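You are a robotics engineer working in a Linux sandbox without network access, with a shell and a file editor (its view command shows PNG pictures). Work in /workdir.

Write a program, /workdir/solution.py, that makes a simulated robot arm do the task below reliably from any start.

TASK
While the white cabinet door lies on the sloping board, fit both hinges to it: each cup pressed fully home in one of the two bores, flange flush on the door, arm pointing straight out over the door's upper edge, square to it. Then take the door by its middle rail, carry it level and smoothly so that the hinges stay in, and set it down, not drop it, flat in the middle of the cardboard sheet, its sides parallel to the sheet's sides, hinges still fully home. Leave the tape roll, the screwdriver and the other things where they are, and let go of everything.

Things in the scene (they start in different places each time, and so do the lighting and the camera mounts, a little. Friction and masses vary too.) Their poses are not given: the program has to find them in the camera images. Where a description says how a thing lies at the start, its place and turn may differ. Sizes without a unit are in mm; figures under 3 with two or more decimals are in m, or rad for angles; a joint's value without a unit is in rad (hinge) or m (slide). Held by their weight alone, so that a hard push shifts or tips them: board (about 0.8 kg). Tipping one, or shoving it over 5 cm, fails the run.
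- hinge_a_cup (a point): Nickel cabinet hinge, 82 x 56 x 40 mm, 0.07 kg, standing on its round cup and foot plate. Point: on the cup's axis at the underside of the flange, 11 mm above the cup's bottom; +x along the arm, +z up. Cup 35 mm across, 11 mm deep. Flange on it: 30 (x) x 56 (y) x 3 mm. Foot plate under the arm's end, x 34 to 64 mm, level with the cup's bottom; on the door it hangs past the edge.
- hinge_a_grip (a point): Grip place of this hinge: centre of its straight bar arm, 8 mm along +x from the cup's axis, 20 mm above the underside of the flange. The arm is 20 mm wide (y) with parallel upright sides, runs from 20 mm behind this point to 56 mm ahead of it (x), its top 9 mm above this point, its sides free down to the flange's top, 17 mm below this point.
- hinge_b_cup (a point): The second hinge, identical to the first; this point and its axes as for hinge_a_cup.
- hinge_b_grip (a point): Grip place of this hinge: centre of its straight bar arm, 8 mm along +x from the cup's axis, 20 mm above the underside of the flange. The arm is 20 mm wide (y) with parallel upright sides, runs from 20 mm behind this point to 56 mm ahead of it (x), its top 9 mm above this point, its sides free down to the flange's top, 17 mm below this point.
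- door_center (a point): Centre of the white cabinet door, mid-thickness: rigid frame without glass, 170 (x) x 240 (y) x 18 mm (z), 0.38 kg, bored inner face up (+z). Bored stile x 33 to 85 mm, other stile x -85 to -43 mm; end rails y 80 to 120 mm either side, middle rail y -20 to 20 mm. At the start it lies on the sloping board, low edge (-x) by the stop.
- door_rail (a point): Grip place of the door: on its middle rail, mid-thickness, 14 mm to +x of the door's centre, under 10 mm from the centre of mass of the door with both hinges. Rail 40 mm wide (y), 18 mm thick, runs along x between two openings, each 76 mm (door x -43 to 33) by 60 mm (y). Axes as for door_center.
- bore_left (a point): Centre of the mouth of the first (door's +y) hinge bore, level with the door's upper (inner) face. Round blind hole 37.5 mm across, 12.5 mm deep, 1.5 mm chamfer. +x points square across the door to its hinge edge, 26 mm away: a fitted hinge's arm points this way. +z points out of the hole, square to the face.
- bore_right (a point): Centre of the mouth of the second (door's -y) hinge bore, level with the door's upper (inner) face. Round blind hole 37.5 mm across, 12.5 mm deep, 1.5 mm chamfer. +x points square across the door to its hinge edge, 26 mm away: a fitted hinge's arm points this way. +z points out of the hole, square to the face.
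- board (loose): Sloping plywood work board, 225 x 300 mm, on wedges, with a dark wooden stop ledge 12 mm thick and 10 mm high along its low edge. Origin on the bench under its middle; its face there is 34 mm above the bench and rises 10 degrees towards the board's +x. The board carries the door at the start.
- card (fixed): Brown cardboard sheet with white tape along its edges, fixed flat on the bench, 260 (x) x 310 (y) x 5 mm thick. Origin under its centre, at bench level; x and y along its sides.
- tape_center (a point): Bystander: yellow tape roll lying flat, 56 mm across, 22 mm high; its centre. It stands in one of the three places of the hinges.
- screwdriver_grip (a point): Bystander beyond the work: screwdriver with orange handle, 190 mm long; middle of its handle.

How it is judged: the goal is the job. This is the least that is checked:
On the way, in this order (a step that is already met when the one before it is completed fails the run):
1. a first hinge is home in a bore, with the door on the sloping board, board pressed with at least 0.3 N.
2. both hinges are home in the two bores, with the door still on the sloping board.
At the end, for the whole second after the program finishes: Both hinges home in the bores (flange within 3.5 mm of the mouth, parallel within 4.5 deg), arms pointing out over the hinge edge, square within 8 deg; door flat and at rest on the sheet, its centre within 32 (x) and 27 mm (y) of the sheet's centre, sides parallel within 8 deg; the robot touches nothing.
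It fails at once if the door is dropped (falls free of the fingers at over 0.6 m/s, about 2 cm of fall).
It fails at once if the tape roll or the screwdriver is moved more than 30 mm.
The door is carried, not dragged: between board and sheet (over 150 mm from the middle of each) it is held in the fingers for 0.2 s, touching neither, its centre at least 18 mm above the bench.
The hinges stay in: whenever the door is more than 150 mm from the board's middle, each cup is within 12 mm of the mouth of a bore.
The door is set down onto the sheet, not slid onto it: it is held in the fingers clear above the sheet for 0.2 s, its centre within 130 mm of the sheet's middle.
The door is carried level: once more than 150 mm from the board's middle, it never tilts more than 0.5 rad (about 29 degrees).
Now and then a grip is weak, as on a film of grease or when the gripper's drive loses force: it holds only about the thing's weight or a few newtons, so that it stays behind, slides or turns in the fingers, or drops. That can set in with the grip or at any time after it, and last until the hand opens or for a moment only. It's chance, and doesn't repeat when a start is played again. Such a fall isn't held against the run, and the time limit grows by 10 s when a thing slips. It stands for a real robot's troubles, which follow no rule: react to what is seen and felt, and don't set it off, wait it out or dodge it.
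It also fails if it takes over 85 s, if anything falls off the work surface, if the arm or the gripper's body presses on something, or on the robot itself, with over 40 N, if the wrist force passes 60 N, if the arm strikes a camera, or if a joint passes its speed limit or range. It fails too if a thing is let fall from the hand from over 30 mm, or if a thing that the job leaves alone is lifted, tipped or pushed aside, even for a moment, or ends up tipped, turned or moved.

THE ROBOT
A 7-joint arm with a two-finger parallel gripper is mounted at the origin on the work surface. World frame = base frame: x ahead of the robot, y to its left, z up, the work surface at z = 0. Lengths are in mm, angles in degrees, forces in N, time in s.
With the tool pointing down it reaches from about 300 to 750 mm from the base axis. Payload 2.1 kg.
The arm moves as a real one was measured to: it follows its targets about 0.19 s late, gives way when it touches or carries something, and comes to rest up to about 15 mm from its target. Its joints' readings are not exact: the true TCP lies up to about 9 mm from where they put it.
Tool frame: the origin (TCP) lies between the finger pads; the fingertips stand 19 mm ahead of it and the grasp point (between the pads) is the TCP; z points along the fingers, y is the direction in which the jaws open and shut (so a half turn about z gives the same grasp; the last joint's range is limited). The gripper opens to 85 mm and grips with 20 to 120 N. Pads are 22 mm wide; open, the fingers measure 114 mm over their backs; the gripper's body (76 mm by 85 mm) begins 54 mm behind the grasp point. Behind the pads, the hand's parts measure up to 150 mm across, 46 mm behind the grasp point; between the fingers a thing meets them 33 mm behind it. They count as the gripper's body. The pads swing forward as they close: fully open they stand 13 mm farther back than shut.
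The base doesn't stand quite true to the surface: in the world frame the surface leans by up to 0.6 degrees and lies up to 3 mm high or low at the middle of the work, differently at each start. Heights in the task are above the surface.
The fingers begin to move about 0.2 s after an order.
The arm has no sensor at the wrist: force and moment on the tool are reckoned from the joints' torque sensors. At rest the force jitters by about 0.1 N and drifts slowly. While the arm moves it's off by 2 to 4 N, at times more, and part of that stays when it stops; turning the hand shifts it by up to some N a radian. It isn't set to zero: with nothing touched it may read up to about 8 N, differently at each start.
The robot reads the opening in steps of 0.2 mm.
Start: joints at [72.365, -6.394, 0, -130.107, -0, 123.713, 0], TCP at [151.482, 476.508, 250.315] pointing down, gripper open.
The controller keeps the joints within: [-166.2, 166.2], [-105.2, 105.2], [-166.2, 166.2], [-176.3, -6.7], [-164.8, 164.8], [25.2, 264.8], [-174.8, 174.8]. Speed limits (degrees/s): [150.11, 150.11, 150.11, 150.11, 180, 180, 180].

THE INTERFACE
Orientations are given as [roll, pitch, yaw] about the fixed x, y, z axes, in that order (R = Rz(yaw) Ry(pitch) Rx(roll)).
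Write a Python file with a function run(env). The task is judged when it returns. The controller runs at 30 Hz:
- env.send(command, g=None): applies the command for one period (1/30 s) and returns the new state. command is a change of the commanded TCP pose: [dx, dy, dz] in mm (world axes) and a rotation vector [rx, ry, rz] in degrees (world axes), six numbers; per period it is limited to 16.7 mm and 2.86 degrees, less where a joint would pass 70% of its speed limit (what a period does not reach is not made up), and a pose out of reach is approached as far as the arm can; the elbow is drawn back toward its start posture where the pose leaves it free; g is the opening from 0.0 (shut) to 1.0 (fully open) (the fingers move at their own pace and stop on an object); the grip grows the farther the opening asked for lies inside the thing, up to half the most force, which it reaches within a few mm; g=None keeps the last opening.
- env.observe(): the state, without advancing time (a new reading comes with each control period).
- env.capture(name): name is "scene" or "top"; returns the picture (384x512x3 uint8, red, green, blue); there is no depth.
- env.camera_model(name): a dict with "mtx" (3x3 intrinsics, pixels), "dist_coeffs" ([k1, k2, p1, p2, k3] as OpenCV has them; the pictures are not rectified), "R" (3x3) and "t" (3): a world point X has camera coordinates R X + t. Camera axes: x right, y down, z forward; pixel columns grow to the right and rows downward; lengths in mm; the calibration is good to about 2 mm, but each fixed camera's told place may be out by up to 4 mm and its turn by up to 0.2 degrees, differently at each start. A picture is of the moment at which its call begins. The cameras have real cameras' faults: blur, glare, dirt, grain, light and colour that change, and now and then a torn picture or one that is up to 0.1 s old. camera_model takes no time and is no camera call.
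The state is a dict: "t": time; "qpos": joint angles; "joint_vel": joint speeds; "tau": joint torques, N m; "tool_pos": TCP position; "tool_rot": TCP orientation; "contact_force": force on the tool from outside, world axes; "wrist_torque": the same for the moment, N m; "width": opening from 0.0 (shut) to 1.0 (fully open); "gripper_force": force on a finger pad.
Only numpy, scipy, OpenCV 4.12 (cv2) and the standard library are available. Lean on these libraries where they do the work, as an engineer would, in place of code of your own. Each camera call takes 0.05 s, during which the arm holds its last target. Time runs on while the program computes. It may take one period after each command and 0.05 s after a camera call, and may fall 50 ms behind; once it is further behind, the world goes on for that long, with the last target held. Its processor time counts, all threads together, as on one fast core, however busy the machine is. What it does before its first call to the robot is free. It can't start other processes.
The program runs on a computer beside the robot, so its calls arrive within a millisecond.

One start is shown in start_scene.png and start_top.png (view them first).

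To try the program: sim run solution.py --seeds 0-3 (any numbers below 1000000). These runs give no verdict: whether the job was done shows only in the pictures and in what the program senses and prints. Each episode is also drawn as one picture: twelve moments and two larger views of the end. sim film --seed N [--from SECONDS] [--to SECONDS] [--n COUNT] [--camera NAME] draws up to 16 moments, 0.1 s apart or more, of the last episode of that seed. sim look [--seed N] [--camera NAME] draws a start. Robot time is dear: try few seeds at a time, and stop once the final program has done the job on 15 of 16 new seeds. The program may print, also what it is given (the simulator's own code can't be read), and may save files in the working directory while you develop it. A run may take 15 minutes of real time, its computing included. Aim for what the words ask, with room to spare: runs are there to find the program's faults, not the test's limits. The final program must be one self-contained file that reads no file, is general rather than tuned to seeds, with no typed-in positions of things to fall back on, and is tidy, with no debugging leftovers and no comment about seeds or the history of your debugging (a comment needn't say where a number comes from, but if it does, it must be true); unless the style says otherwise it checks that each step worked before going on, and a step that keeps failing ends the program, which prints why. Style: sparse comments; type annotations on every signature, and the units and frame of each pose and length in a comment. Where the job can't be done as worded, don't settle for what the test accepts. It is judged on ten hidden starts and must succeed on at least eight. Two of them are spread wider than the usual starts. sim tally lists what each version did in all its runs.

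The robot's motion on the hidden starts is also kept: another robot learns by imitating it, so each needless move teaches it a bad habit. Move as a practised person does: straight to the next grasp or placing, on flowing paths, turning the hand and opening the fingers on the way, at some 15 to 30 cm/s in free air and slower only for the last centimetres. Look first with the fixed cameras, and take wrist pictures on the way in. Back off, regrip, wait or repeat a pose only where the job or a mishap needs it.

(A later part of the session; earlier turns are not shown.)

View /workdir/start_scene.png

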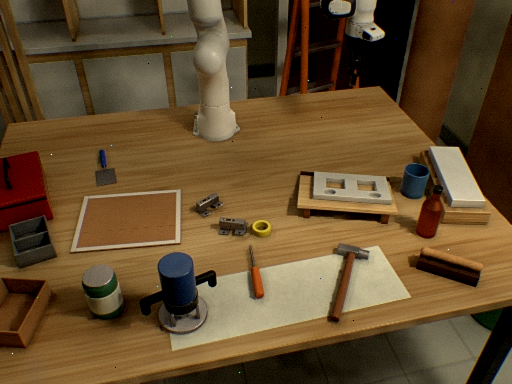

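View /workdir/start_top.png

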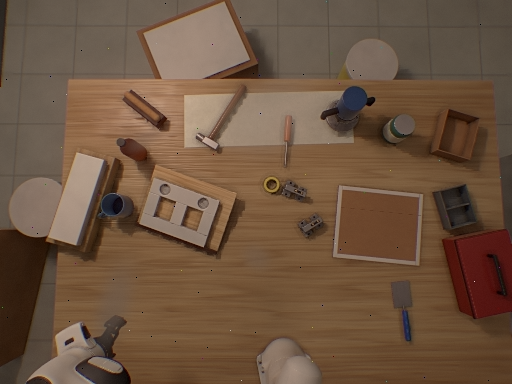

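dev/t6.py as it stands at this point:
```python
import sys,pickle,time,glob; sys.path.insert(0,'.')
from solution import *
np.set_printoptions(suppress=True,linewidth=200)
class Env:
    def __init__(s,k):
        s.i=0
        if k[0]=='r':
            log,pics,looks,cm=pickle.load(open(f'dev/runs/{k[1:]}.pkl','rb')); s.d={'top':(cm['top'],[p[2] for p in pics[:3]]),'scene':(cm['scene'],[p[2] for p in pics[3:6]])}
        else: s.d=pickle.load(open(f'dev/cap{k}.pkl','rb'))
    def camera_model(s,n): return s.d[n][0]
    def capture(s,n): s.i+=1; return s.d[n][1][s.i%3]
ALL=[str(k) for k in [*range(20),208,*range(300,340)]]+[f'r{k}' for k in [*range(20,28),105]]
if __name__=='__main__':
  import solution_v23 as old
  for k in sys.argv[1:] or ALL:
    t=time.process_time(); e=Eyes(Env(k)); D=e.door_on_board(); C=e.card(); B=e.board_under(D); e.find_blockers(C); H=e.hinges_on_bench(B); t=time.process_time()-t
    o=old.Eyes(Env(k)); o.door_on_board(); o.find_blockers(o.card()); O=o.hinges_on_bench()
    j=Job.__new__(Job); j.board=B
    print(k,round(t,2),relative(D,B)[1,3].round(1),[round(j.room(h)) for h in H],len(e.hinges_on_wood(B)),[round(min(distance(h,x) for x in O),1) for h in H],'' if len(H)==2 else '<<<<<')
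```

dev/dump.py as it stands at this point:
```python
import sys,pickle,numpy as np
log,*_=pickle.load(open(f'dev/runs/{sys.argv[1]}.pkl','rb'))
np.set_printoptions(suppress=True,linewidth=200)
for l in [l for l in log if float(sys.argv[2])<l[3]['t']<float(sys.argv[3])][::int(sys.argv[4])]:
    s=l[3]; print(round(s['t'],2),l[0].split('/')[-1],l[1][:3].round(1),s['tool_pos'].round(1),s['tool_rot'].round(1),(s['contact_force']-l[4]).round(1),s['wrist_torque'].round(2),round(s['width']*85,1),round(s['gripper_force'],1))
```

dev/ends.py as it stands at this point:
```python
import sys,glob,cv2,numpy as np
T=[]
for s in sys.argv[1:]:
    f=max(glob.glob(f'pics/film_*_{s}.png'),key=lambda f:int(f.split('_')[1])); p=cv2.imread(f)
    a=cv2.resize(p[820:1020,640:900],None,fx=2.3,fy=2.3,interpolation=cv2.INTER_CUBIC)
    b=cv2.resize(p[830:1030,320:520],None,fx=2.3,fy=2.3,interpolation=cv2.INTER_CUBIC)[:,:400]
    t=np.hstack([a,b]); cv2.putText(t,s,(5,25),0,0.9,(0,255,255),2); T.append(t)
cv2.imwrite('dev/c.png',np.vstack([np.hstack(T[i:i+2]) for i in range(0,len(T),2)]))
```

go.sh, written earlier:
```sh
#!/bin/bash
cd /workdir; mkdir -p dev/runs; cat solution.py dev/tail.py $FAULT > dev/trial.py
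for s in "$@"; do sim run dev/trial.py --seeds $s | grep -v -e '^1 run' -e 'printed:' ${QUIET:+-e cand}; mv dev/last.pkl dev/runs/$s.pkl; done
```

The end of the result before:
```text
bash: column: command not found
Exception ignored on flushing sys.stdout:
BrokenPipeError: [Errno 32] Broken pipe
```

```bash
cd /workdir && python dev/t6.py | paste - - 
```

```text
0 2.94 -16.0 [130, 159] 2 [0.0, 0.0] 	1 2.7 2.7 [125, 80] 2 [0.0, 0.0] 
2 2.71 -7.9 [150, 31] 2 [0.0, 0.0] 	3 2.82 3.4 [156, 23] 2 [0.0, 0.0] 
4 2.36 -6.1 [115, 75] 2 [0.0, 0.0] 	5 3.06 -13.2 [31, 238] 2 [0.0, 0.0] 
6 2.69 -4.4 [58, 113] 2 [0.0, 0.0] 	7 2.97 -14.4 [61, 136] 2 [0.0, 0.0] 
8 2.9 9.6 [41, 186] 2 [0.0, 0.0] 	9 2.83 -13.8 [182, 38] 2 [0.0, 0.0] 
10 2.48 16.5 [47, 168] 2 [0.0, 0.0] 	11 2.53 -6.7 [147, 28] 2 [0.0, 0.0] 
12 2.99 10.2 [103, 59] 2 [0.0, 0.0] 	13 2.6 -16.9 [84, 54] 2 [0.0, 0.0] 
14 2.7 4.2 [121, 184] 2 [0.0, 0.0] 	15 2.55 14.6 [217, 280] 2 [0.0, 0.0] 
16 2.84 -21.6 [49, 48] 2 [0.0, 0.0] 	17 2.37 5.4 [197, 66] 2 [0.0, 0.0] 
18 2.63 -0.1 [218, 70] 3 [0.0, 0.0] 	19 2.51 18.7 [74, 105] 2 [0.0, 0.0] 
208 2.82 -14.1 [95, -28] 2 [0.0, 263.3] 	300 2.17 -13.3 [97, 9] 2 [0.0, 0.2] 
301 2.74 -15.2 [132, 179] 2 [0.0, 0.0] 	302 3.14 10.2 [126, 238] 2 [0.0, 0.0] 
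303 2.72 19.6 [184, 71] 2 [0.0, 0.0] 	304 2.74 0.6 [92, 128] 2 [0.0, 0.0] 
305 2.61 8.7 [98, 45] 2 [0.0, 0.0] 	306 2.9 -15.6 [57, 86] 2 [0.0, 0.0] 
307 2.59 16.3 [86, 69] 2 [0.0, 0.0] 	308 2.42 -4.9 [124, 97] 2 [0.0, 0.0] 
309 2.88 -9.5 [32, 64] 2 [0.0, 0.0] 	310 2.93 9.2 [91, 90] 2 [0.0, 0.0] 
311 2.51 5.2 [112, 278] 2 [0.0, 0.0] 	312 2.68 10.6 [155, 21] 2 [0.0, 0.0] 
313 2.51 7.2 [65, 106] 2 [0.0, 0.0] 	314 2.84 17.4 [72, 165] 2 [0.0, 0.0] 
315 2.76 -9.2 [191, 75] 2 [0.0, 0.0] 	316 2.2 -12.9 [70, 139] 2 [0.0, 0.0] 
317 2.83 9.4 [171, 55] 2 [0.0, 0.0] 	318 3.23 -2.4 [76, 136] 2 [0.0, 0.0] 
319 2.59 6.9 [118, 120] 3 [0.0, 0.0] 	320 3.09 12.5 [222, 103] 2 [0.0, 0.0] 
321 3.13 -14.2 [254, 149] 2 [0.0, 0.0] 	322 2.85 12.5 [253, 62] 2 [0.0, 0.0] 
323 2.62 -13.2 [190, 75] 2 [0.0, 0.0] 	324 2.56 11.0 [59, 270] 2 [0.0, 0.0] 
325 2.51 16.2 [227, 31] 2 [0.0, 0.0] 	326 3.11 -7.1 [188, 246] 2 [0.0, 0.0] 
327 2.77 -11.5 [70, 75] 2 [0.0, 0.0] 	328 2.7 -6.5 [51, 28] 2 [0.0, 0.0] 
329 2.75 -8.1 [165, 45] 2 [0.0, 0.0] 	330 2.62 11.7 [158, 183] 2 [0.0, 0.0] 
331 2.54 1.6 [100, 218] 2 [0.0, 0.0] 	332 2.84 8.2 [331, 179] 2 [0.0, 0.0] 
333 2.94 -2.5 [53, 31] 2 [0.0, 0.0] 	334 2.66 7.5 [122, 233] 2 [0.0, 0.0] 
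335 2.58 9.1 [148, 30] 2 [0.0, 0.0] 	336 3.01 -1.2 [288, 119] 2 [0.0, 0.0] 
337 3.3 10.0 [90, 282] 2 [0.0, 0.0] 	338 2.69 13.1 [94, 22] 2 [0.0, 0.0] 
339 2.9 -1.4 [84, 119] 2 [0.0, 0.0] 	r20 2.76 17.7 [38, 211] 2 [0.0, 0.0] 
r21 2.66 -19.2 [59, 142] 2 [0.0, 0.0] 	r22 2.92 3.5 [142, 297] 2 [0.0, 0.0] 
r23 3.03 6.4 [66, 59] 2 [0.0, 0.0] 	r24 3.31 0.1 [260, 103] 2 [0.0, 0.0] 
r25 2.66 12.0 [45, 29] 2 [0.0, 0.0] 	r26 2.68 -2.1 [163, 123] 2 [0.0, 0.0] 
r27 2.89 13.1 [32, 135] 2 [0.0, 0.0] 	r105 2.81 12.9 [56, 214] 2 [0.0, 0.0]
```

```bash
cd /workdir && dev/go.sh 208 300; sim tally | tail -1; sim film --seed 208 --from 4 --to 15 --n 12
cat > dev/t8.py <<'EOF'
import sys; sys.path[:0]=['.','dev']
from t6 import *
R=[]
for k in ALL:
    e=Eyes(Env(k)); D=e.door_on_board(); B=e.board_under(D); L=[]
    for i,start in enumerate(search(greyness_map(e.top,e.overhead,14), HINGE_OUTLINE, np.arange(0, 180, 12), 7)):
        patch=e.hinge_from_above(standing(start),B)
        w,b=sorted([fit([patch], standing, start + (0, 0, turn), (1.2, 1.2, 2.5), 4) for turn in (0, 180)],key=lambda f:f.score)
        L.append((round(b.score-w.score,2) if has_slot(b) else 0,i,round(float(b.brightness['slot']/b.brightness['top']),2)))
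    L.sort(reverse=True); R.append((L[1][0],L[2][0],max(L[0][1],L[1][1]),max(L[0][2],L[1][2]),k))
print(sorted(R)[:8]); print(sorted(R,key=lambda r:-r[1])[:4]); print(sorted(R,key=lambda r:-r[2])[:4]); print(sorted(R,key=lambda r:-r[3])[:4])
EOF
python dev/t8.py
```

```text
seed 208: ran (38.09 s, 2.14 s of it while the program computed)
  peaks (forces smoothed over 0.04 s; joint_speed as a share of its limit): {'wrist_N': 10.28, 'joint_speed': 0.72}
    Done: both hinges are home and the door lies on the sheet.
    END t=33.1
    PLACED [-1.1 -3.7  7. ] 0.1 1.2 True loose 0
    SEAT [-0.1 -1.2  0. ] 0.0 1.0 True
    SEAT [-0.9 -1.   0. ] 0.0 1.6 True
seed 208 drawn, picture: /workdir/pics/film_116_208.png
seed 300: ran (34.33 s, 1.77 s of it while the program computed)
  peaks (forces smoothed over 0.04 s; joint_speed as a share of its limit): {'wrist_N': 10.64, 'joint_speed': 0.7}
    Done: both hinges are home and the door lies on the sheet.
    END t=29.4
    PLACED [3.5 0.3 7.1] 0.0 1.1 True loose 0
    SEAT [-0.6 -1.9  0. ] 0.0 0.8 False
    SEAT [-1.  -2.2 -0. ] 0.0 0.5 True
seed 300 drawn, picture: /workdir/pics/film_117_300.png
The program as it stands hasn't run.
picture: /workdir/pics/part_3_208.png
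[(0.61, 0.2, 1, 0.5, '320'), (0.63, 0.14, 2, 0.38, '317'), (0.72, 0.17, 1, 0.38, '324'), (0.72, 0.32, 1, 0.29, '303'), (0.74, 0, 2, 0.25, 'r25'), (0.8, 0, 1, 0.3, '327'), (0.8, 0.27, 1, 0.3, '336'), (0.8, 0.27, 2, 0.25, '321')]
[(0.93, 0.46, 1, 0.33, '319'), (1.31, 0.41, 1, 0.33, '18'), (0.95, 0.39, 2, 0.55, '208'), (0.85, 0.39, 1, 0.14, '330')]
[(0.8, 0.36, 2, 0.23, '0'), (0.97, 0.24, 2, 0.21, '3'), (1.07, 0.36, 2, 0.22, '7'), (0.95, 0.39, 2, 0.55, '208')]
[(0.95, 0.39, 2, 0.55, '208'), (0.61, 0.2, 1, 0.5, '320'), (0.94, 0, 1, 0.46, '11'), (0.95, 0.25, 1, 0.39, '1')]
```

View /workdir/pics/part_3_208.png

```bash
cd /workdir && sim tally | tail -2; python dev/dump.py 208 4.5 13 4
```

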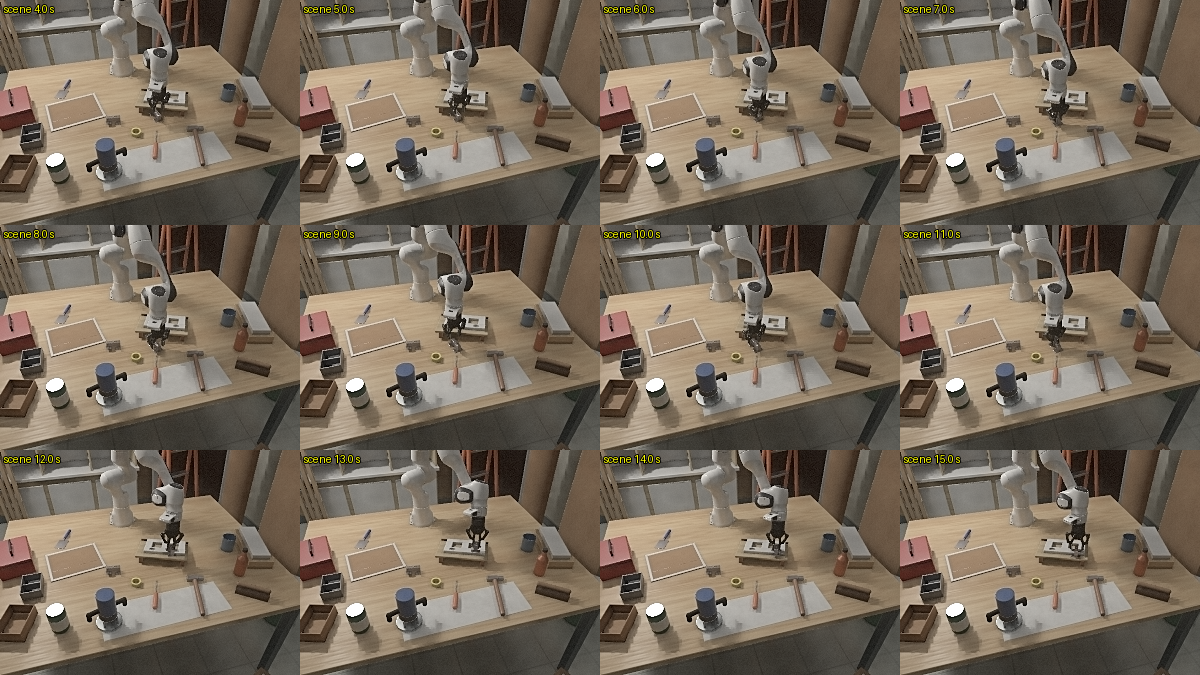

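```text
version 25, dev/trial.py: 2 runs, on seeds 208,300; peak wrist force 11 N, highest fall 0 mm, largest shift of a thing to be left alone 0 mm
The program as it stands hasn't run.
4.53 descen [572.1  99.4  82.3] [576.4 100.3  83.7] [-179.6   -0.1   11.7] [-1.   0.2 -0.6] [-0.05 -0.2  -0.47] 39.9 0.0
4.67 descen [572.1  98.9  76.3] [576.  101.2  83.2] [-179.4   -0.1   11.7] [ 0.3  0.  -0.4] [-0.   -0.19 -0.4 ] 39.9 0.0
4.8 descen [572.2  98.4  69.7] [575.2 102.1  81.7] [-179.2   -0.1   11.7] [ 0.5  0.3 -0.1] [ 0.03 -0.2  -0.38] 39.9 0.0
4.93 descen [572.3  97.9  63. ] [574.1 101.1  76.8] [-179.3   -0.1   11.6] [ 0.1 -0.1  0.9] [-0.05 -0.16 -0.37] 39.9 0.0
5.07 descen [572.4  97.4  56.4] [572.8  99.1  68.6] [-179.6   -0.    11.5] [ 1.8 -0.   1.4] [-0.12 -0.01 -0.19] 39.9 0.0
5.2 descen [572.5  96.9  49.7] [572.   97.6  59.9] [-179.8    0.1   11.5] [0.5 1.6 1.1] [-0.2  -0.05 -0.33] 39.9 0.0
5.33 descen [572.5  96.4  43.3] [571.8  96.8  52.2] [-180.     0.1   11.5] [ 0.3  1.6 -1. ] [-0.05 -0.15 -0.37] 39.9 0.0
5.47 descen [572.6  96.2  40. ] [571.7  96.2  45.8] [180.    0.1  11.5] [ 0.2 -0.1 -1.9] [ 0.08 -0.19 -0.28] 39.9 0.0
5.6 close [572.6  96.2  39.8] [571.5  95.6  41.3] [180.    0.1  11.5] [-0.2 -0.3  0.2] [-0.05 -0.14 -0.31] 39.9 0.0
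5.73 close [572.6  96.2  39.8] [571.5  95.4  39.7] [180.    0.1  11.5] [-0.9 -0.1  0. ] [-0.01 -0.15 -0.37] 39.9 0.0
5.87 close [572.6  96.2  39.8] [571.7  95.7  39.6] [180.    0.   11.5] [-0.6 -0.2  0. ] [-0.01 -0.18 -0.38] 26.8 0.0
6.0 close [572.6  96.2  39.8] [572.3  95.1  39.8] [179.9  -0.   11.6] [-0.6  0.3  0.2] [ 0.   -0.06 -0.38] 18.9 57.3
6.13 move [572.7  96.1  39.8] [572.3  95.1  39.7] [179.9  -0.   11.6] [-1.6 -0.5  3. ] [-0.26  0.33 -0.33] 18.9 57.9
6.27 move [574.9  95.1  39.8] [572.3  95.1  39.7] [179.9  -0.   11.6] [-1.2 -0.3  2. ] [-0.29  0.42 -0.35] 18.9 57.9
6.4 move [580.8  92.5  39.8] [572.6  95.   39.8] [180.   -0.   11.6] [-0.2 -0.1 -1.8] [-0.15  0.26 -0.35] 18.9 57.5
6.53 move [589.1  88.7  39.8] [574.8  94.5  40.2] [-179.9   -0.2   11.5] [ 0.9  1.  -3.5] [ 0.05 -0.17 -0.37] 18.9 57.4
6.67 move [597.6  84.9  39.8] [582.9  91.9  40.9] [180.   -0.7  11.3] [ 0.5  0.9 -1.6] [ 0.01 -0.21 -0.44] 18.9 57.4
6.8 move [605.8  81.2  39.8] [593.5  87.5  40.9] [179.8  -1.2  11. ] [-0.9 -1.2  0.5] [ 0.06 -0.07 -0.45] 18.9 57.3
6.93 move [611.6  78.6  39.8] [601.8  83.   40.9] [179.8  -1.   10.8] [ 1.2 -0.2 -0.8] [ 0.04 -0.16 -0.36] 18.9 57.3
7.07 move [613.6  77.7  39.8] [608.4  79.3  40.4] [179.7  -0.6  10.7] [ 0.4 -1.4  0.5] [ 0.11 -0.02 -0.31] 18.9 57.4
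7.2 settle [613.8  77.7  39.8] [612.5  77.5  40.1] [179.8  -0.4  10.9] [ 0.4 -0.2  0.1] [ 0.08 -0.02 -0.34] 18.9 57.4
7.33 releas [613.8  77.7  39.8] [614.2  77.2  39.9] [179.9  -0.2  11.2] [ 0.8 -0.4  0.2] [ 0.06  0.01 -0.28] 18.9 57.4
7.47 releas [613.8  77.7  39.8] [614.8  77.3  39.9] [179.9  -0.1  11.4] [ 0.8 -0.6  0.5] [-0.01  0.04 -0.23] 18.9 57.4
7.6 move [613.6  77.6  40. ] [615.   77.7  39.2] [179.9  -0.1  11.6] [ 0.6 -0.4  0.2] [-0.   -0.11 -0.23] 37.1 0.0
7.73 move [610.8  77.1  42.8] [614.9  77.7  38.5] [179.9  -0.   11.7] [ 0.7 -0.  -0.2] [ 0.02 -0.11 -0.21] 43.6 0.0
7.87 move [602.9  75.7  50.6] [614.9  77.5  38.4] [179.9  -0.   11.7] [ 0.6  0.2 -0.3] [ 0.   -0.13 -0.22] 52.0 0.0
8.0 move [592.1  73.8  61.5] [614.5  76.9  39.8] [179.9  -0.   11.8] [ 0.5  0.6 -1.4] [ 0.04 -0.18 -0.25] 52.0 0.0
8.13 move [582.   72.   71.7] [609.3  75.5  46.9] [179.9   0.   11.8] [-0.3  0.5 -0.5] [ 0.01 -0.19 -0.29] 52.0 0.0
8.27 move [576.2  70.9  77.5] [599.2  73.6  60. ] [-180.     0.1   11.8] [ 0.6 -0.4 -1. ] [ 0.1  -0.15 -0.16] 52.0 0.0
8.4 move [574.9  70.7  78.8] [588.7  72.   73.7] [-179.9   -0.    11.8] [-0.1  0.9  0.6] [ 0.03 -0.1  -0.22] 52.0 0.0
8.53 settle [574.9  70.7  78.8] [580.6  70.9  81.5] [-179.8   -0.1   11.9] [-1.4  1.   1.6] [-0.06 -0.11 -0.32] 52.0 0.0
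8.67 settle [574.9  70.7  78.8] [574.6  70.2  82.2] [-179.8    0.2   12. ] [0.4 0.5 1.6] [-0.09 -0.03 -0.21] 52.0 0.0
8.8 settle [574.9  70.7  78.8] [570.8  69.8  79.6] [-179.8    0.6   12. ] [ 0.3 -0.   0.6] [-0.08 -0.06 -0.2 ] 52.0 0.0
9.04 descen [575.   70.7  78.4] [569.4  69.9  78.6] [-179.8    0.8   12. ] [-0.1  0.9  0.5] [-0.11 -0.09 -0.24] 52.0 0.0
9.18 descen [576.3  70.4  74.4] [569.4  70.   78.6] [-179.9    0.8   11.9] [-0.1  0.4  0.3] [-0.1  -0.07 -0.26] 52.0 0.0
9.31 descen [577.7  70.1  68. ] [570.2  70.1  78.8] [-179.9    0.6   12.1] [-0.3  0.2  0.3] [-0.09 -0.07 -0.25] 52.0 0.0
9.44 descen [578.   70.   61.4] [572.   70.2  77.2] [179.9   0.2  12.4] [-0.2 -0.5  0.7] [-0.07 -0.1  -0.24] 52.0 0.0
9.57 descen [578.   70.   54.8] [573.   70.2  70.5] [179.9   0.   12.6] [0.7 0.3 1.2] [-0.18 -0.03 -0.23] 52.0 0.0
9.71 descen [578.   70.   48.3] [572.8  69.9  60.5] [179.9   0.1  13. ] [-1.3 -1.5  0.1] [-0.05 -0.11 -0.3 ] 52.0 0.0
9.84 descen [578.  70.  43.] [572.5  69.4  50.8] [179.9   0.1  13.3] [-0.9 -0.  -0.8] [-0.02 -0.12 -0.33] 52.0 0.0
9.97 descen [578.   70.   38.4] [573.6  69.2  44.1] [179.9   0.2  13.5] [-0.6  0.1 -1.8] [ 0.06 -0.2  -0.33] 52.0 0.0
10.11 descen [578.   70.   33.7] [575.9  69.5  40.3] [179.9   0.1  13.6] [-0.  -0.7 -0.6] [ 0.05 -0.17 -0.26] 34.8 0.0
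10.24 descen [578.  70.  29.] [577.6  69.8  37.1] [179.9   0.   13.7] [-0.8 -0.1  1.2] [-0.07 -0.16 -0.35] 34.0 0.0
10.38 close [578.   70.   27.9] [579.1  70.   36.2] [179.9  -0.2  13.7] [-4.1 -0.2 11.1] [-0.25  0.93 -0.33] 34.0 6.5
10.51 close [578.   70.   27.9] [580.   69.8  36.5] [179.9  -0.3  13.7] [ 0.  -0.9  5.5] [-0.39 -0.07 -0.28] 30.6 3.0
10.64 close [578.   70.   27.9] [581.1  69.8  37.2] [179.9  -0.4  13.7] [ 0.1 -0.2  4.1] [-0.42  0.01 -0.31] 20.3 3.8
10.78 press [578.   70.   27.9] [581.2  70.3  37.3] [179.9  -0.4  13.8] [0.4 0.1 6.1] [-0.21  0.04 -0.26] 18.9 60.8
10.91 move [581.2  70.3  38.4] [581.2  70.3  37.4] [179.9  -0.4  13.8] [0.4 0.1 1.5] [-0.17  0.01 -0.26] 18.9 60.3
11.04 move [581.2  70.3  46.9] [581.3  70.3  37.4] [179.9  -0.4  13.8] [-0.2  0.  -0.5] [-0.19  0.08 -0.26] 18.9 60.1
11.18 move [581.2  70.3  66.1] [581.6  70.7  37.9] [179.9  -0.5  13.8] [ 0.   0.7 -3.8] [-0.01 -0.16 -0.32] 18.9 59.3
11.31 move [580.4  72.   88.8] [582.   71.6  45.4] [-180.    -0.3   13.9] [-1.5  0.2 -3.3] [ 0.05 -0.2  -0.38] 18.9 59.3
11.44 move [574.7  84.2 105.5] [584.1  72.8  66.5] [-179.9   -0.5   13.9] [ 0.2  0.1 -1.4] [ 0.02 -0.18 -0.32] 18.9 59.3
11.57 move [562.3 110.6 113.8] [587.2  77.5  94. ] [179.8  -1.6  12. ] [ 1.2 -0.7 -0.9] [-0.03 -0.27 -0.34] 18.9 59.3
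11.71 move [547.2 142.7 118.6] [579.5  95.5 113.2] [178.4  -3.1   6.9] [ 1.8 -1.   1.4] [-0.17 -0.1  -0.24] 18.9 59.3
11.84 move [532.1 174.8 123.2] [562.2 130.5 120.6] [176.9  -5.8   0.3] [-0.3 -0.8 -0.4] [ 0.14 -0.07 -0.21] 18.9 59.3
11.97 move [519.2 202.4 125.9] [541.4 168.4 121.5] [176.2  -9.4  -6.5] [-1.9  1.9 -0.7] [ 0.26  0.06 -0.29] 18.9 59.3
12.11 move [512.6 216.5 123.8] [523.3 198.2 121.9] [176.5 -13.  -13.1] [-1.3  1.9  0.4] [ 0.29  0.26 -0.23] 18.9 59.3
12.24 move [511.4 218.9 120.5] [511.1 216.5 121.8] [177.6 -15.6 -18.1] [-1.1  0.7 -1. ] [ 0.4   0.3  -0.12] 18.9 59.3
12.38 move [511.4 218.9 119.6] [507.3 221.5 120.2] [178.5 -16.7 -20.8] [ 0.6  0.1 -0.9] [ 0.35  0.32 -0.1 ] 18.9 59.3
12.51 settle [511.4 218.9 119.6] [509.9 218.2 120. ] [179.3 -17.2 -22.3] [ 1.5 -0.3 -0.6] [ 0.24  0.24 -0.13] 18.9 59.3
12.64 settle [511.4 218.9 119.6] [512.4 215.7 120.4] [179.7 -17.6 -23. ] [1.3 1.2 0. ] [ 0.2   0.27 -0.23] 18.9 59.3
12.82 descen [511.3 219.  118.9] [511.8 216.7 119.8] [179.9 -17.9 -23.1] [ 0.3  0.7 -0.1] [ 0.21  0.29 -0.24] 18.9 59.4
12.96 descen [510.8 219.4 115.3] [510.9 217.9 119.4] [180.  -17.9 -23. ] [ 0.5 -0.3  0.1] [ 0.24  0.31 -0.16] 18.9 59.4
```

```bash
cd /workdir && cat > dev/t9.py <<'EOF'
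import sys; sys.path[:0]=['.','dev']
from t6 import *
R=[]
for k in ALL:
    e=Eyes(Env(k)); D=e.door_on_board(); B=e.board_under(D); H=e.hinges_on_wood(B)[:2]; H.sort(key=lambda h:distance(h,D))
    x,y=np.meshgrid(np.arange(380,760,3.),np.arange(-220,160,3.),indexing='ij'); px=e.top.project(np.dstack([x,y,x*0+20])).astype('f4')
    im=cv2.remap(e.overhead,px,None,cv2.INTER_LINEAR)+8; ye=np.log(im[...,1]/im[...,0])*2-np.log(im[...,2]/im[...,1])
    ring=np.zeros((25,25),'f4'); cv2.circle(ring,(12,12),7,1,3); r=cv2.minMaxLoc(cv2.matchTemplate(ye.astype('f4'),ring,cv2.TM_CCOEFF_NORMED))[3]; T=np.array([x[r[1]+12,0],y[0,r[0]+12]])
    def poly(h,p): return apply(h,p)[:,:2].astype('f4')
    F=[poly(h,fingers(52)+HINGE_GRIP) for h in H]
    tg=min(-cv2.pointPolygonTest(f,tuple(T),True)-28 for f in F)
    A=poly(H[1],np.vstack([np.linspace((-12,s,0),(64,s,0),20) for s in (-10,10)]))
    hg=min(-cv2.pointPolygonTest(F[0],tuple(map(float,a)),True) for a in A)
    R.append((round(tg),round(hg),k))
print(sorted(R)[:8]); print(sorted(R,key=lambda r:r[1])[:8])
EOF
python dev/t9.py
```

```text
[(7, 164, '13'), (16, 98, '326'), (17, 86, '318'), (17, 182, '329'), (21, 79, '302'), (22, 116, 'r22'), (26, 63, '309'), (26, 123, '14')]
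[(139, 25, '314'), (93, 34, '333'), (47, 38, '315'), (82, 42, '15'), (81, 43, '317'), (57, 44, '0'), (70, 44, '6'), (195, 49, '313')]
```

```bash
cd /workdir && sed -n '1,52p;408,625p' solution.py; python - <<'EOF'
import ast,re
src=open('/workdir/solution.py').read(); t=ast.parse(src)
for n in ast.walk(t):
    if isinstance(n,ast.FunctionDef):
        if n.returns is None or any(a.annotation is None and a.arg!='self' for a in n.args.args): print('unannotated',n.name)
        if len(re.findall(r'\b'+n.name+r'\b',src))<2: print('unused',n.name)
        st={x.id for x in ast.walk(n) if isinstance(x,ast.Name) and isinstance(x.ctx,ast.Store)}|{a.arg for a in n.args.args}
        ld={x.id for x in ast.walk(n) if isinstance(x,ast.Name) and isinstance(x.ctx,ast.Load)}
        if st-ld-{'_','self'}: print(n.name,st-ld-{'_','self'})
EOF
python dev/ends.py 209 210 211 211
```

View /workdir/dev/c.png

```text
"""Fit two hinges to a cabinet door, then carry the door to the cardboard sheet.

Lengths are in mm, angles in degrees, forces in N. A Pose is a 4x4 matrix from a thing's
own frame to the world frame, unless its comment names another; one called held leads to the
hand frame. That is the tool frame turned half round x, so that z points up to the wrist.
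The hinge, bore and door frames are the task's hinge cup, bore and door centre frames.
"""
from collections import deque
from collections.abc import Callable, Sequence
from dataclasses import dataclass
from functools import partial
from typing import Any

import cv2
import numpy as np
from scipy.ndimage import convolve1d
from scipy.spatial.transform import Rotation

cv2.setNumThreads(1)

Array = np.ndarray
Pose = np.ndarray
Legs = list[tuple[Pose, float]]  # hand poses, each with the speed in mm/s at which to go there

SLOPE = 10.0  # degrees
DOOR_HEIGHT = 40.2  # mm, the door's centre above the bench while it lies on the board
CUP_DEPTH = 11.0  # mm
CARD_TOP = 5.0  # mm above the bench
BORES = [(59.0, 70.0, 9.0), (59.0, -70.0, 9.0)]  # mm, door frame
ARM_WIDTH, RAIL_WIDTH = 20.0, 40.0  # mm, the hinge's arm and the door's middle rail
HINGE_GRIP = (12.0, 0.0, 22.0)  # mm, the TCP in the hinge frame, with the fingertips on the flange
DOOR_GRIP = (15.0, 0.0, 10.5)  # mm, the TCP in the door frame
LOOSE_OPENING, HINGE_OPENING, DOOR_OPENING, FULL_OPENING = 23.0, 52.0, 64.0, 85.0  # mm between the pads
LEAD_IN = [(11.0, 30.0), (2.0, 10.0), (-5.0, -14.0)]  # mm, x and z of the cup's slanting way down, bore frame
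LEAD_IN_TILT = 8.0  # degrees by which the cup's heel dips
LOOKOUT = (320.0, -20.0, 280.0)  # mm, world: a place for the TCP that leaves the work in sight
MAX_MISHAPS = 8

PERIOD = 1 / 30  # s
FAST, SLOW, TOUCH = 270.0, 70.0, 35.0  # mm/s
TURN_SPEED = 76.0  # degrees/s
ARM_RATE = np.array([7.0, 9.5, 10.0, 17.0, 17.0, 17.0])  # rad/s, natural frequency of each hand coordinate
ARM_LAG = np.array([0.17, 0.11, 0.16, 0.13, 0.14, 0.14])  # s, its lag on top of two periods of delay
ARM_SAG = 3.0  # mm by which the TCP is taken to hang below its reading until a touch tells better

PICTURE_SIZE = (384, 512)  # rows, columns
SUPERSAMPLE = 4  # drawing cells along a pixel's side
MAP_STEP = 3.0  # mm per pixel of the bench map
MAP_X, MAP_Y = (200.0, 830.0), (-600.0, 600.0)  # mm, world: the bench within reach


class Failure(Exception):
    """The door on the sloping board, from its world x, y in mm and its yaw."""
    return pose((p[0], p[1], DOOR_HEIGHT), p[2], -SLOPE)


def sheet(p: Array) -> Pose:
    """The sheet's upper face, from its world x, y in mm and its yaw."""
    return pose((p[0], p[1], CARD_TOP), p[2])


def standing(p: Array) -> Pose:
    """A hinge on the bench, from the world x, y in mm of the middle of its length, and its yaw."""
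    return pose((p[0], p[1], CUP_DEPTH), p[2]) @ pose((-24.5, 0, 0))


def nudged(start: Pose, p: Array) -> Pose:
    """The pose start, moved in its own frame by as many of x, y, yaw, z, pitch, roll as p holds (mm, degrees)."""
    x, y, yaw, z, pitch, roll = np.r_[p, np.zeros(6 - len(p))]
    return start @ pose((x, y, z), yaw, pitch, roll)


def board_gap(board: Pose, points: Array) -> float:
    """Least horizontal distance in mm from world points to the board's outline; negative inside it."""
    outline = apply(board, BOARD_FACE)[:, :2].astype(np.float32)
    return -max(cv2.pointPolygonTest(outline, (x, y), True) for x, y, _ in points)


def has_slot(hinge: Fit) -> bool:
    return hinge.brightness["slot"] < 0.8 * hinge.brightness["top"]


# Silhouettes from above, in mm from each thing's middle.
DOOR_OUTLINE = [rect(-84, 84, -120, 120, 0), rect(-42, 32, 20, 80, 0), rect(-42, 32, -80, -20, 0)]
CARD_OUTLINE = [face.outlines[0] for face in card_faces()]
HINGE_SIDE = np.array([[40, 27, 0], [10, 27, 0], [10, 11, 0], [-10, 11, 0], [-10, 27, 0], [-40, 27, 0]], float)
HINGE_OUTLINE = [np.vstack([HINGE_SIDE, -HINGE_SIDE])]


class Eyes:
    """Both fixed cameras. The poses it reports are in the world frame as the top camera sees it."""

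    def __init__(self, env: Any) -> None:
        self.env = env
        self.top, self.scene = (Camera(env.camera_model(name)) for name in ("top", "scene"))
        self.survey()

    def picture(self, name: str, count: int = 1) -> Array:
        return np.median([self.env.capture(name) for _ in range(count)], 0).astype(np.float32)

    def survey(self) -> None:
        """Picture the bench with the arm out of the way."""
        self.overhead, self.backdrop = self.picture("top", 3), self.picture("scene", 3)

    def door_views(self, guess: Pose) -> list[Patch]:
        return [Patch(self.top, self.overhead, DOOR, guess, 0), Patch(self.scene, self.backdrop, DOOR, guess, 0)]

    def door_drawing(self, camera: Camera, door: Pose) -> Array:
        """A picture of the bare door, with its top, its sides and its bores in one channel each."""
        drawing = np.zeros_like(self.backdrop)
        patch = Patch(camera, drawing, DOOR, door, 0)
        channels = np.array([[paint.startswith(kind) for kind in ("top", "side", "bore")] for paint in DOOR.paints])
        drawing[patch.window] = 100 * (patch.draw(door) @ channels).reshape(*patch.size, 3)
        return drawing

    def door_on_board(self) -> Pose:
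        """Find the door, and shift the scene camera so that both cameras agree on it."""
        grey = greyness_map(self.top, self.overhead, DOOR_HEIGHT + 9)
        start = search(grey, DOOR_OUTLINE, np.arange(-90, 90, 6), 1, 2)[0]
        above = fit([Patch(self.top, self.overhead, DOOR, on_board(start), 0)], on_board, start, (1.5, 1.5, 0.8), 8)
        shift = align(self.scene, self.backdrop[..., 2], DOOR, "top", above.pose, np.eye(3)[:2])
        start = above.params + np.r_[shift, 0]
        aside = fit([Patch(self.scene, self.backdrop, DOOR, on_board(start), 0)], on_board, start, (1.5, 1.5, 0.8), 8)
        if min(above.score, aside.score) < 2.0:
            raise Failure("the door was not found")
        self.scene.centre += above.pose[:3, 3] - aside.pose[:3, 3]
        return on_board(np.r_[above.params[:2], (above.params[2] + aside.params[2]) / 2])

    def board_under(self, door: Pose) -> Pose:
        patch = Patch(self.top, self.overhead, BOARD, door, 7)
        patch.hide(apply(door, DOOR_OUTLINE[0]))
        return fit([patch], lambda p: nudged(door, np.r_[0, p]), (0,), (3,)).pose

    def card(self) -> Pose:
        grey = cv2.morphologyEx(greyness_map(self.top, self.overhead, CARD_TOP), cv2.MORPH_TOPHAT, np.ones((9, 9)))
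        start = search(grey, CARD_OUTLINE, np.arange(-90, 90, 6), 1, 3)[0]
        found = fit([Patch(self.top, self.overhead, CARD, sheet(start))], sheet, start, (2, 2, 0.8))
        if found.score < 1.2:
            raise Failure("the cardboard sheet was not found")
        return found.pose

    def find_blockers(self, card: Pose) -> None:
        """Mark the tall things that hide part of the bare sheet from the scene camera."""
        corners = np.rint(self.scene.project(apply(card, rect(-102, 102, -128, 128, 0)))).astype(np.int32)
        brown, grey = cv2.fillConvexPoly(np.zeros(PICTURE_SIZE, np.uint8), corners, 1), greyness(self.backdrop)
        tops = cv2.morphologyEx(brown * (grey > np.median(grey[brown > 0]) + 0.35), cv2.MORPH_OPEN, np.ones((3, 3)))
        self.scene.blocked = cv2.dilate(np.maximum.accumulate(tops), np.ones((5, 9))) > 0

    def door_anywhere(self, last_yaw: float) -> Pose:
        grey = greyness_map(self.top, self.overhead, 35)
        x, y, yaw = search(grey, DOOR_OUTLINE, np.arange(-90, 90, 6), 1, 2)[0]
        yaw = last_yaw + wrap(yaw - last_yaw, 180)
        fits = []
        for height, pitch in ((DOOR_HEIGHT, -SLOPE), (26.0, -SLOPE / 2), (11.0, 0.0)):
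            guess = pose(self.top.at_height(np.array([x, y, 26.0]), height), yaw, pitch)
            for _ in range(2):
                found = fit(self.door_views(guess), partial(nudged, guess), np.zeros(6), (2, 2, 1, 2, 1.5, 1.5), 5)
                guess = found.pose
            fits.append(found)
        best = max(fits, key=lambda f: f.score)
        if best.score < 2.0 or tilt(best.pose) > 30:
            raise Failure("the door is not lying where it can be gripped")
        # While the door lies on the board, its height and slope are better known than seen.
        start = np.r_[best.pose[:2, 3], heading(best.pose)]
        askew = relative(on_board(start), best.pose)
        if abs(askew[2, 3]) < 5 and tilt(askew) < 4:
            return fit(self.door_views(best.pose), on_board, start, (1.5, 1.5, 0.8)).pose
        return best.pose

    def hinge_from_above(self, guess: Pose, board: Pose, behind: Array | None = None) -> Patch:
        patch = Patch(self.top, self.overhead, HINGE, guess, 4, behind)
        if board_gap(board, apply(guess, [(24.5, 0, 0)])) > -10:  # beside the board, which may overhang it
            patch.hide(apply(board, BOARD_FACE))
        return patch

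    def hinges_on_wood(self, board: Pose) -> list[Pose]:
        """Upright hinges as the top camera alone sees them, taken to stand on the bench; the clearest come first."""
        leads = []
        for start in search(greyness_map(self.top, self.overhead, 14), HINGE_OUTLINE, np.arange(0, 180, 12), 7):
            patch = self.hinge_from_above(standing(start), board)
            ways = [fit([patch], standing, start + (0, 0, turn), (1.2, 1.2, 2.5), 4) for turn in (0, 180)]
            worse, better = sorted(ways, key=lambda f: f.score)
            # Only a hinge has a dark slot at one end, and so fits much better one way round than the other.
            if has_slot(better) and better.score - worse.score > 0.4:
                leads.append((better.score - worse.score, better.pose))
        return [hinge for _, hinge in sorted(leads, key=lambda lead: -lead[0])]

    def best_of(self, guesses: list[Pose], steps: Sequence[float], board: Pose, behind: Sequence[Array | None]) -> Pose:
        """The best fit of a hinge to both pictures, from the top camera's guesses at rising heights."""
        if not self.scene.sees(HINGE, guesses[0]):
            return guesses[0]
        middle = guesses[len(guesses) // 2]
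        patches = [self.hinge_from_above(middle, board, behind[0]),
                   Patch(self.scene, self.backdrop, HINGE, middle, 2 * len(guesses) + 2, behind[1])]
        fits = [fit(patches, partial(nudged, guess), np.zeros(len(steps)), steps, 5) for guess in guesses]
        return max(fits, key=lambda f: f.score).pose

    def hinges_on_bench(self, board: Pose) -> list[Pose]:
        hinges = []
        for seen in self.hinges_on_wood(board)[:2]:
            refined = self.best_of([seen], (1.2, 1.2, 2.5, 1.5), board, (None, None))
            change = relative(seen, refined)
            hinges.append(refined if np.all(np.abs([*change[:3, 3], heading(change)]) < (4, 4, 8, 4)) else seen)
        return hinges

    def hinges_anywhere(self, door: Pose, board: Pose) -> list[Pose]:
        behind = [self.door_drawing(camera, door) for camera in (self.top, self.scene)]
        hinges = []
        for bore in (door @ pose(b) for b in BORES):
            patch = Patch(self.top, self.overhead, HINGE, bore @ pose((-6, 0, 0)), 7, behind[0])
            fits = [fit([patch], partial(nudged, bore), (x, 0, 0), (2, 2, 3), 5) for x in (-22, -11, 0, 10)]
            best = max(fits, key=lambda f: f.score)
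            bare = patch.compare(bore @ pose((0, 300, 0)), [])[2]
            if has_slot(best) and best.score > bare + 0.2:
                guesses = []
                for lift, pitch in ((0.0, 0.0), (6.0, -12.0), (CUP_DEPTH, 0.0)):  # home, heel in, on the face
                    guesses.append(best.pose @ pose(pitch=pitch))
                    guesses[-1][:3, 3] = self.top.at_height(best.pose[:3, 3], best.pose[2, 3] + lift)
                hinges.append(self.best_of(guesses, (1.2, 1.2, 2.5), board, behind))
        for seen in self.hinges_on_wood(board) if len(hinges) < 2 else []:
            if len(hinges) < 2 and all(distance(seen, other) > 45 for other in hinges):
                heights = np.arange(CUP_DEPTH, 70, 9)
                guesses = [pose(self.top.at_height(seen[:3, 3], z), heading(seen)) for z in heights]
                hinge = self.best_of(guesses, (1.5, 1.5, 2.5, 2.0), board, behind)
                if hinge[2, 3] > CUP_DEPTH + 7:  # not on the bench, so it may lean
                    hinge = self.best_of([hinge], (1.2, 1.2, 2.5, 1.5, 2.5, 3.0), board, behind)
                hinges.append(hinge)
        return hinges

    def hand_shift(self, picture: Array, guess: Pose, opening: float, held: Pose | None) -> Array | None:
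        """How far the hand is seen from guess, in mm along world axes; held is a hinge's pose in the hand frame."""
        near = 1 if apply(np.linalg.inv(guess), self.scene.centre)[1] > 0 else -1
        base, arm = ([], []) if held is None else (moved(HINGE_BASE, held), moved(HINGE_ARM, held))
        shape = Shape(base + half_hand(opening, -near) + arm + half_hand(opening, near))
        # One camera cannot tell height from depth; the height is the better known of the two.
        across = self.scene.across(guess[:3, 3])
        axes = across * (1, 1, 0.2)
        axes /= (axes * across).sum(1, keepdims=True)

        def place(p: Array) -> Pose:
            return pose(p @ axes) @ guess

        start = align(self.scene, -np.sqrt(picture.mean(2)), shape, "hand", guess, axes)
        patch = Patch(self.scene, picture, shape, place(start), 4, self.backdrop)
        wrist_row = self.scene.project(apply(place(start), (0, 0, 85)))[1] - patch.corner[1]
        patch.used &= np.arange(len(patch.used)) // patch.size[1] > wrist_row
        found = fit([patch], place, start, (1.5, 1.5))
        return found.params @ axes if found.score > 1.5 and np.abs(found.params).max() < 22 else None

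    def hinge_slid(self, picture: Array, guess: Pose, behind: Array) -> Pose:
        """From a scene picture: a hinge that may have slid and turned on its own xy plane."""
        if not self.scene.sees(HINGE, guess):
            return guess
        patch = Patch(self.scene, picture, HINGE, guess @ pose((-6, 0, 0)), 7, behind)
        fits = [fit([patch], partial(nudged, guess), (x, 0, 0), (2, 1.5, 2), 5) for x in (-21, -14, -7, 0, 7)]
        return max(fits, key=lambda f: f.score).pose

    def door_slid(self, picture: Array, guess: Pose, hidden: list[Array], reach: float) -> Pose:
        """From a scene picture: the door, which may have slid on its own xy plane, by about reach mm if given."""
        patch = Patch(self.scene, picture, DOOR, guess, 0)
        for solid in hidden:
            patch.hide(solid)
        fits = [fit([patch], partial(nudged, guess), (x, 0, 0), (2, 1.5, 1), 5) for x in {-reach, 0.0, reach}]
        return max(fits, key=lambda f: f.score).pose

    def looks_home(self, picture: Array, bore: Pose, behind: Array) -> bool:
        patch = Patch(self.scene, picture, HINGE, bore @ pose((0, 0, 4)), 5, behind)

        def place(p: Array) -> Pose:
            return bore @ pose((0, p[0], p[1]), p[2])
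unused run
```

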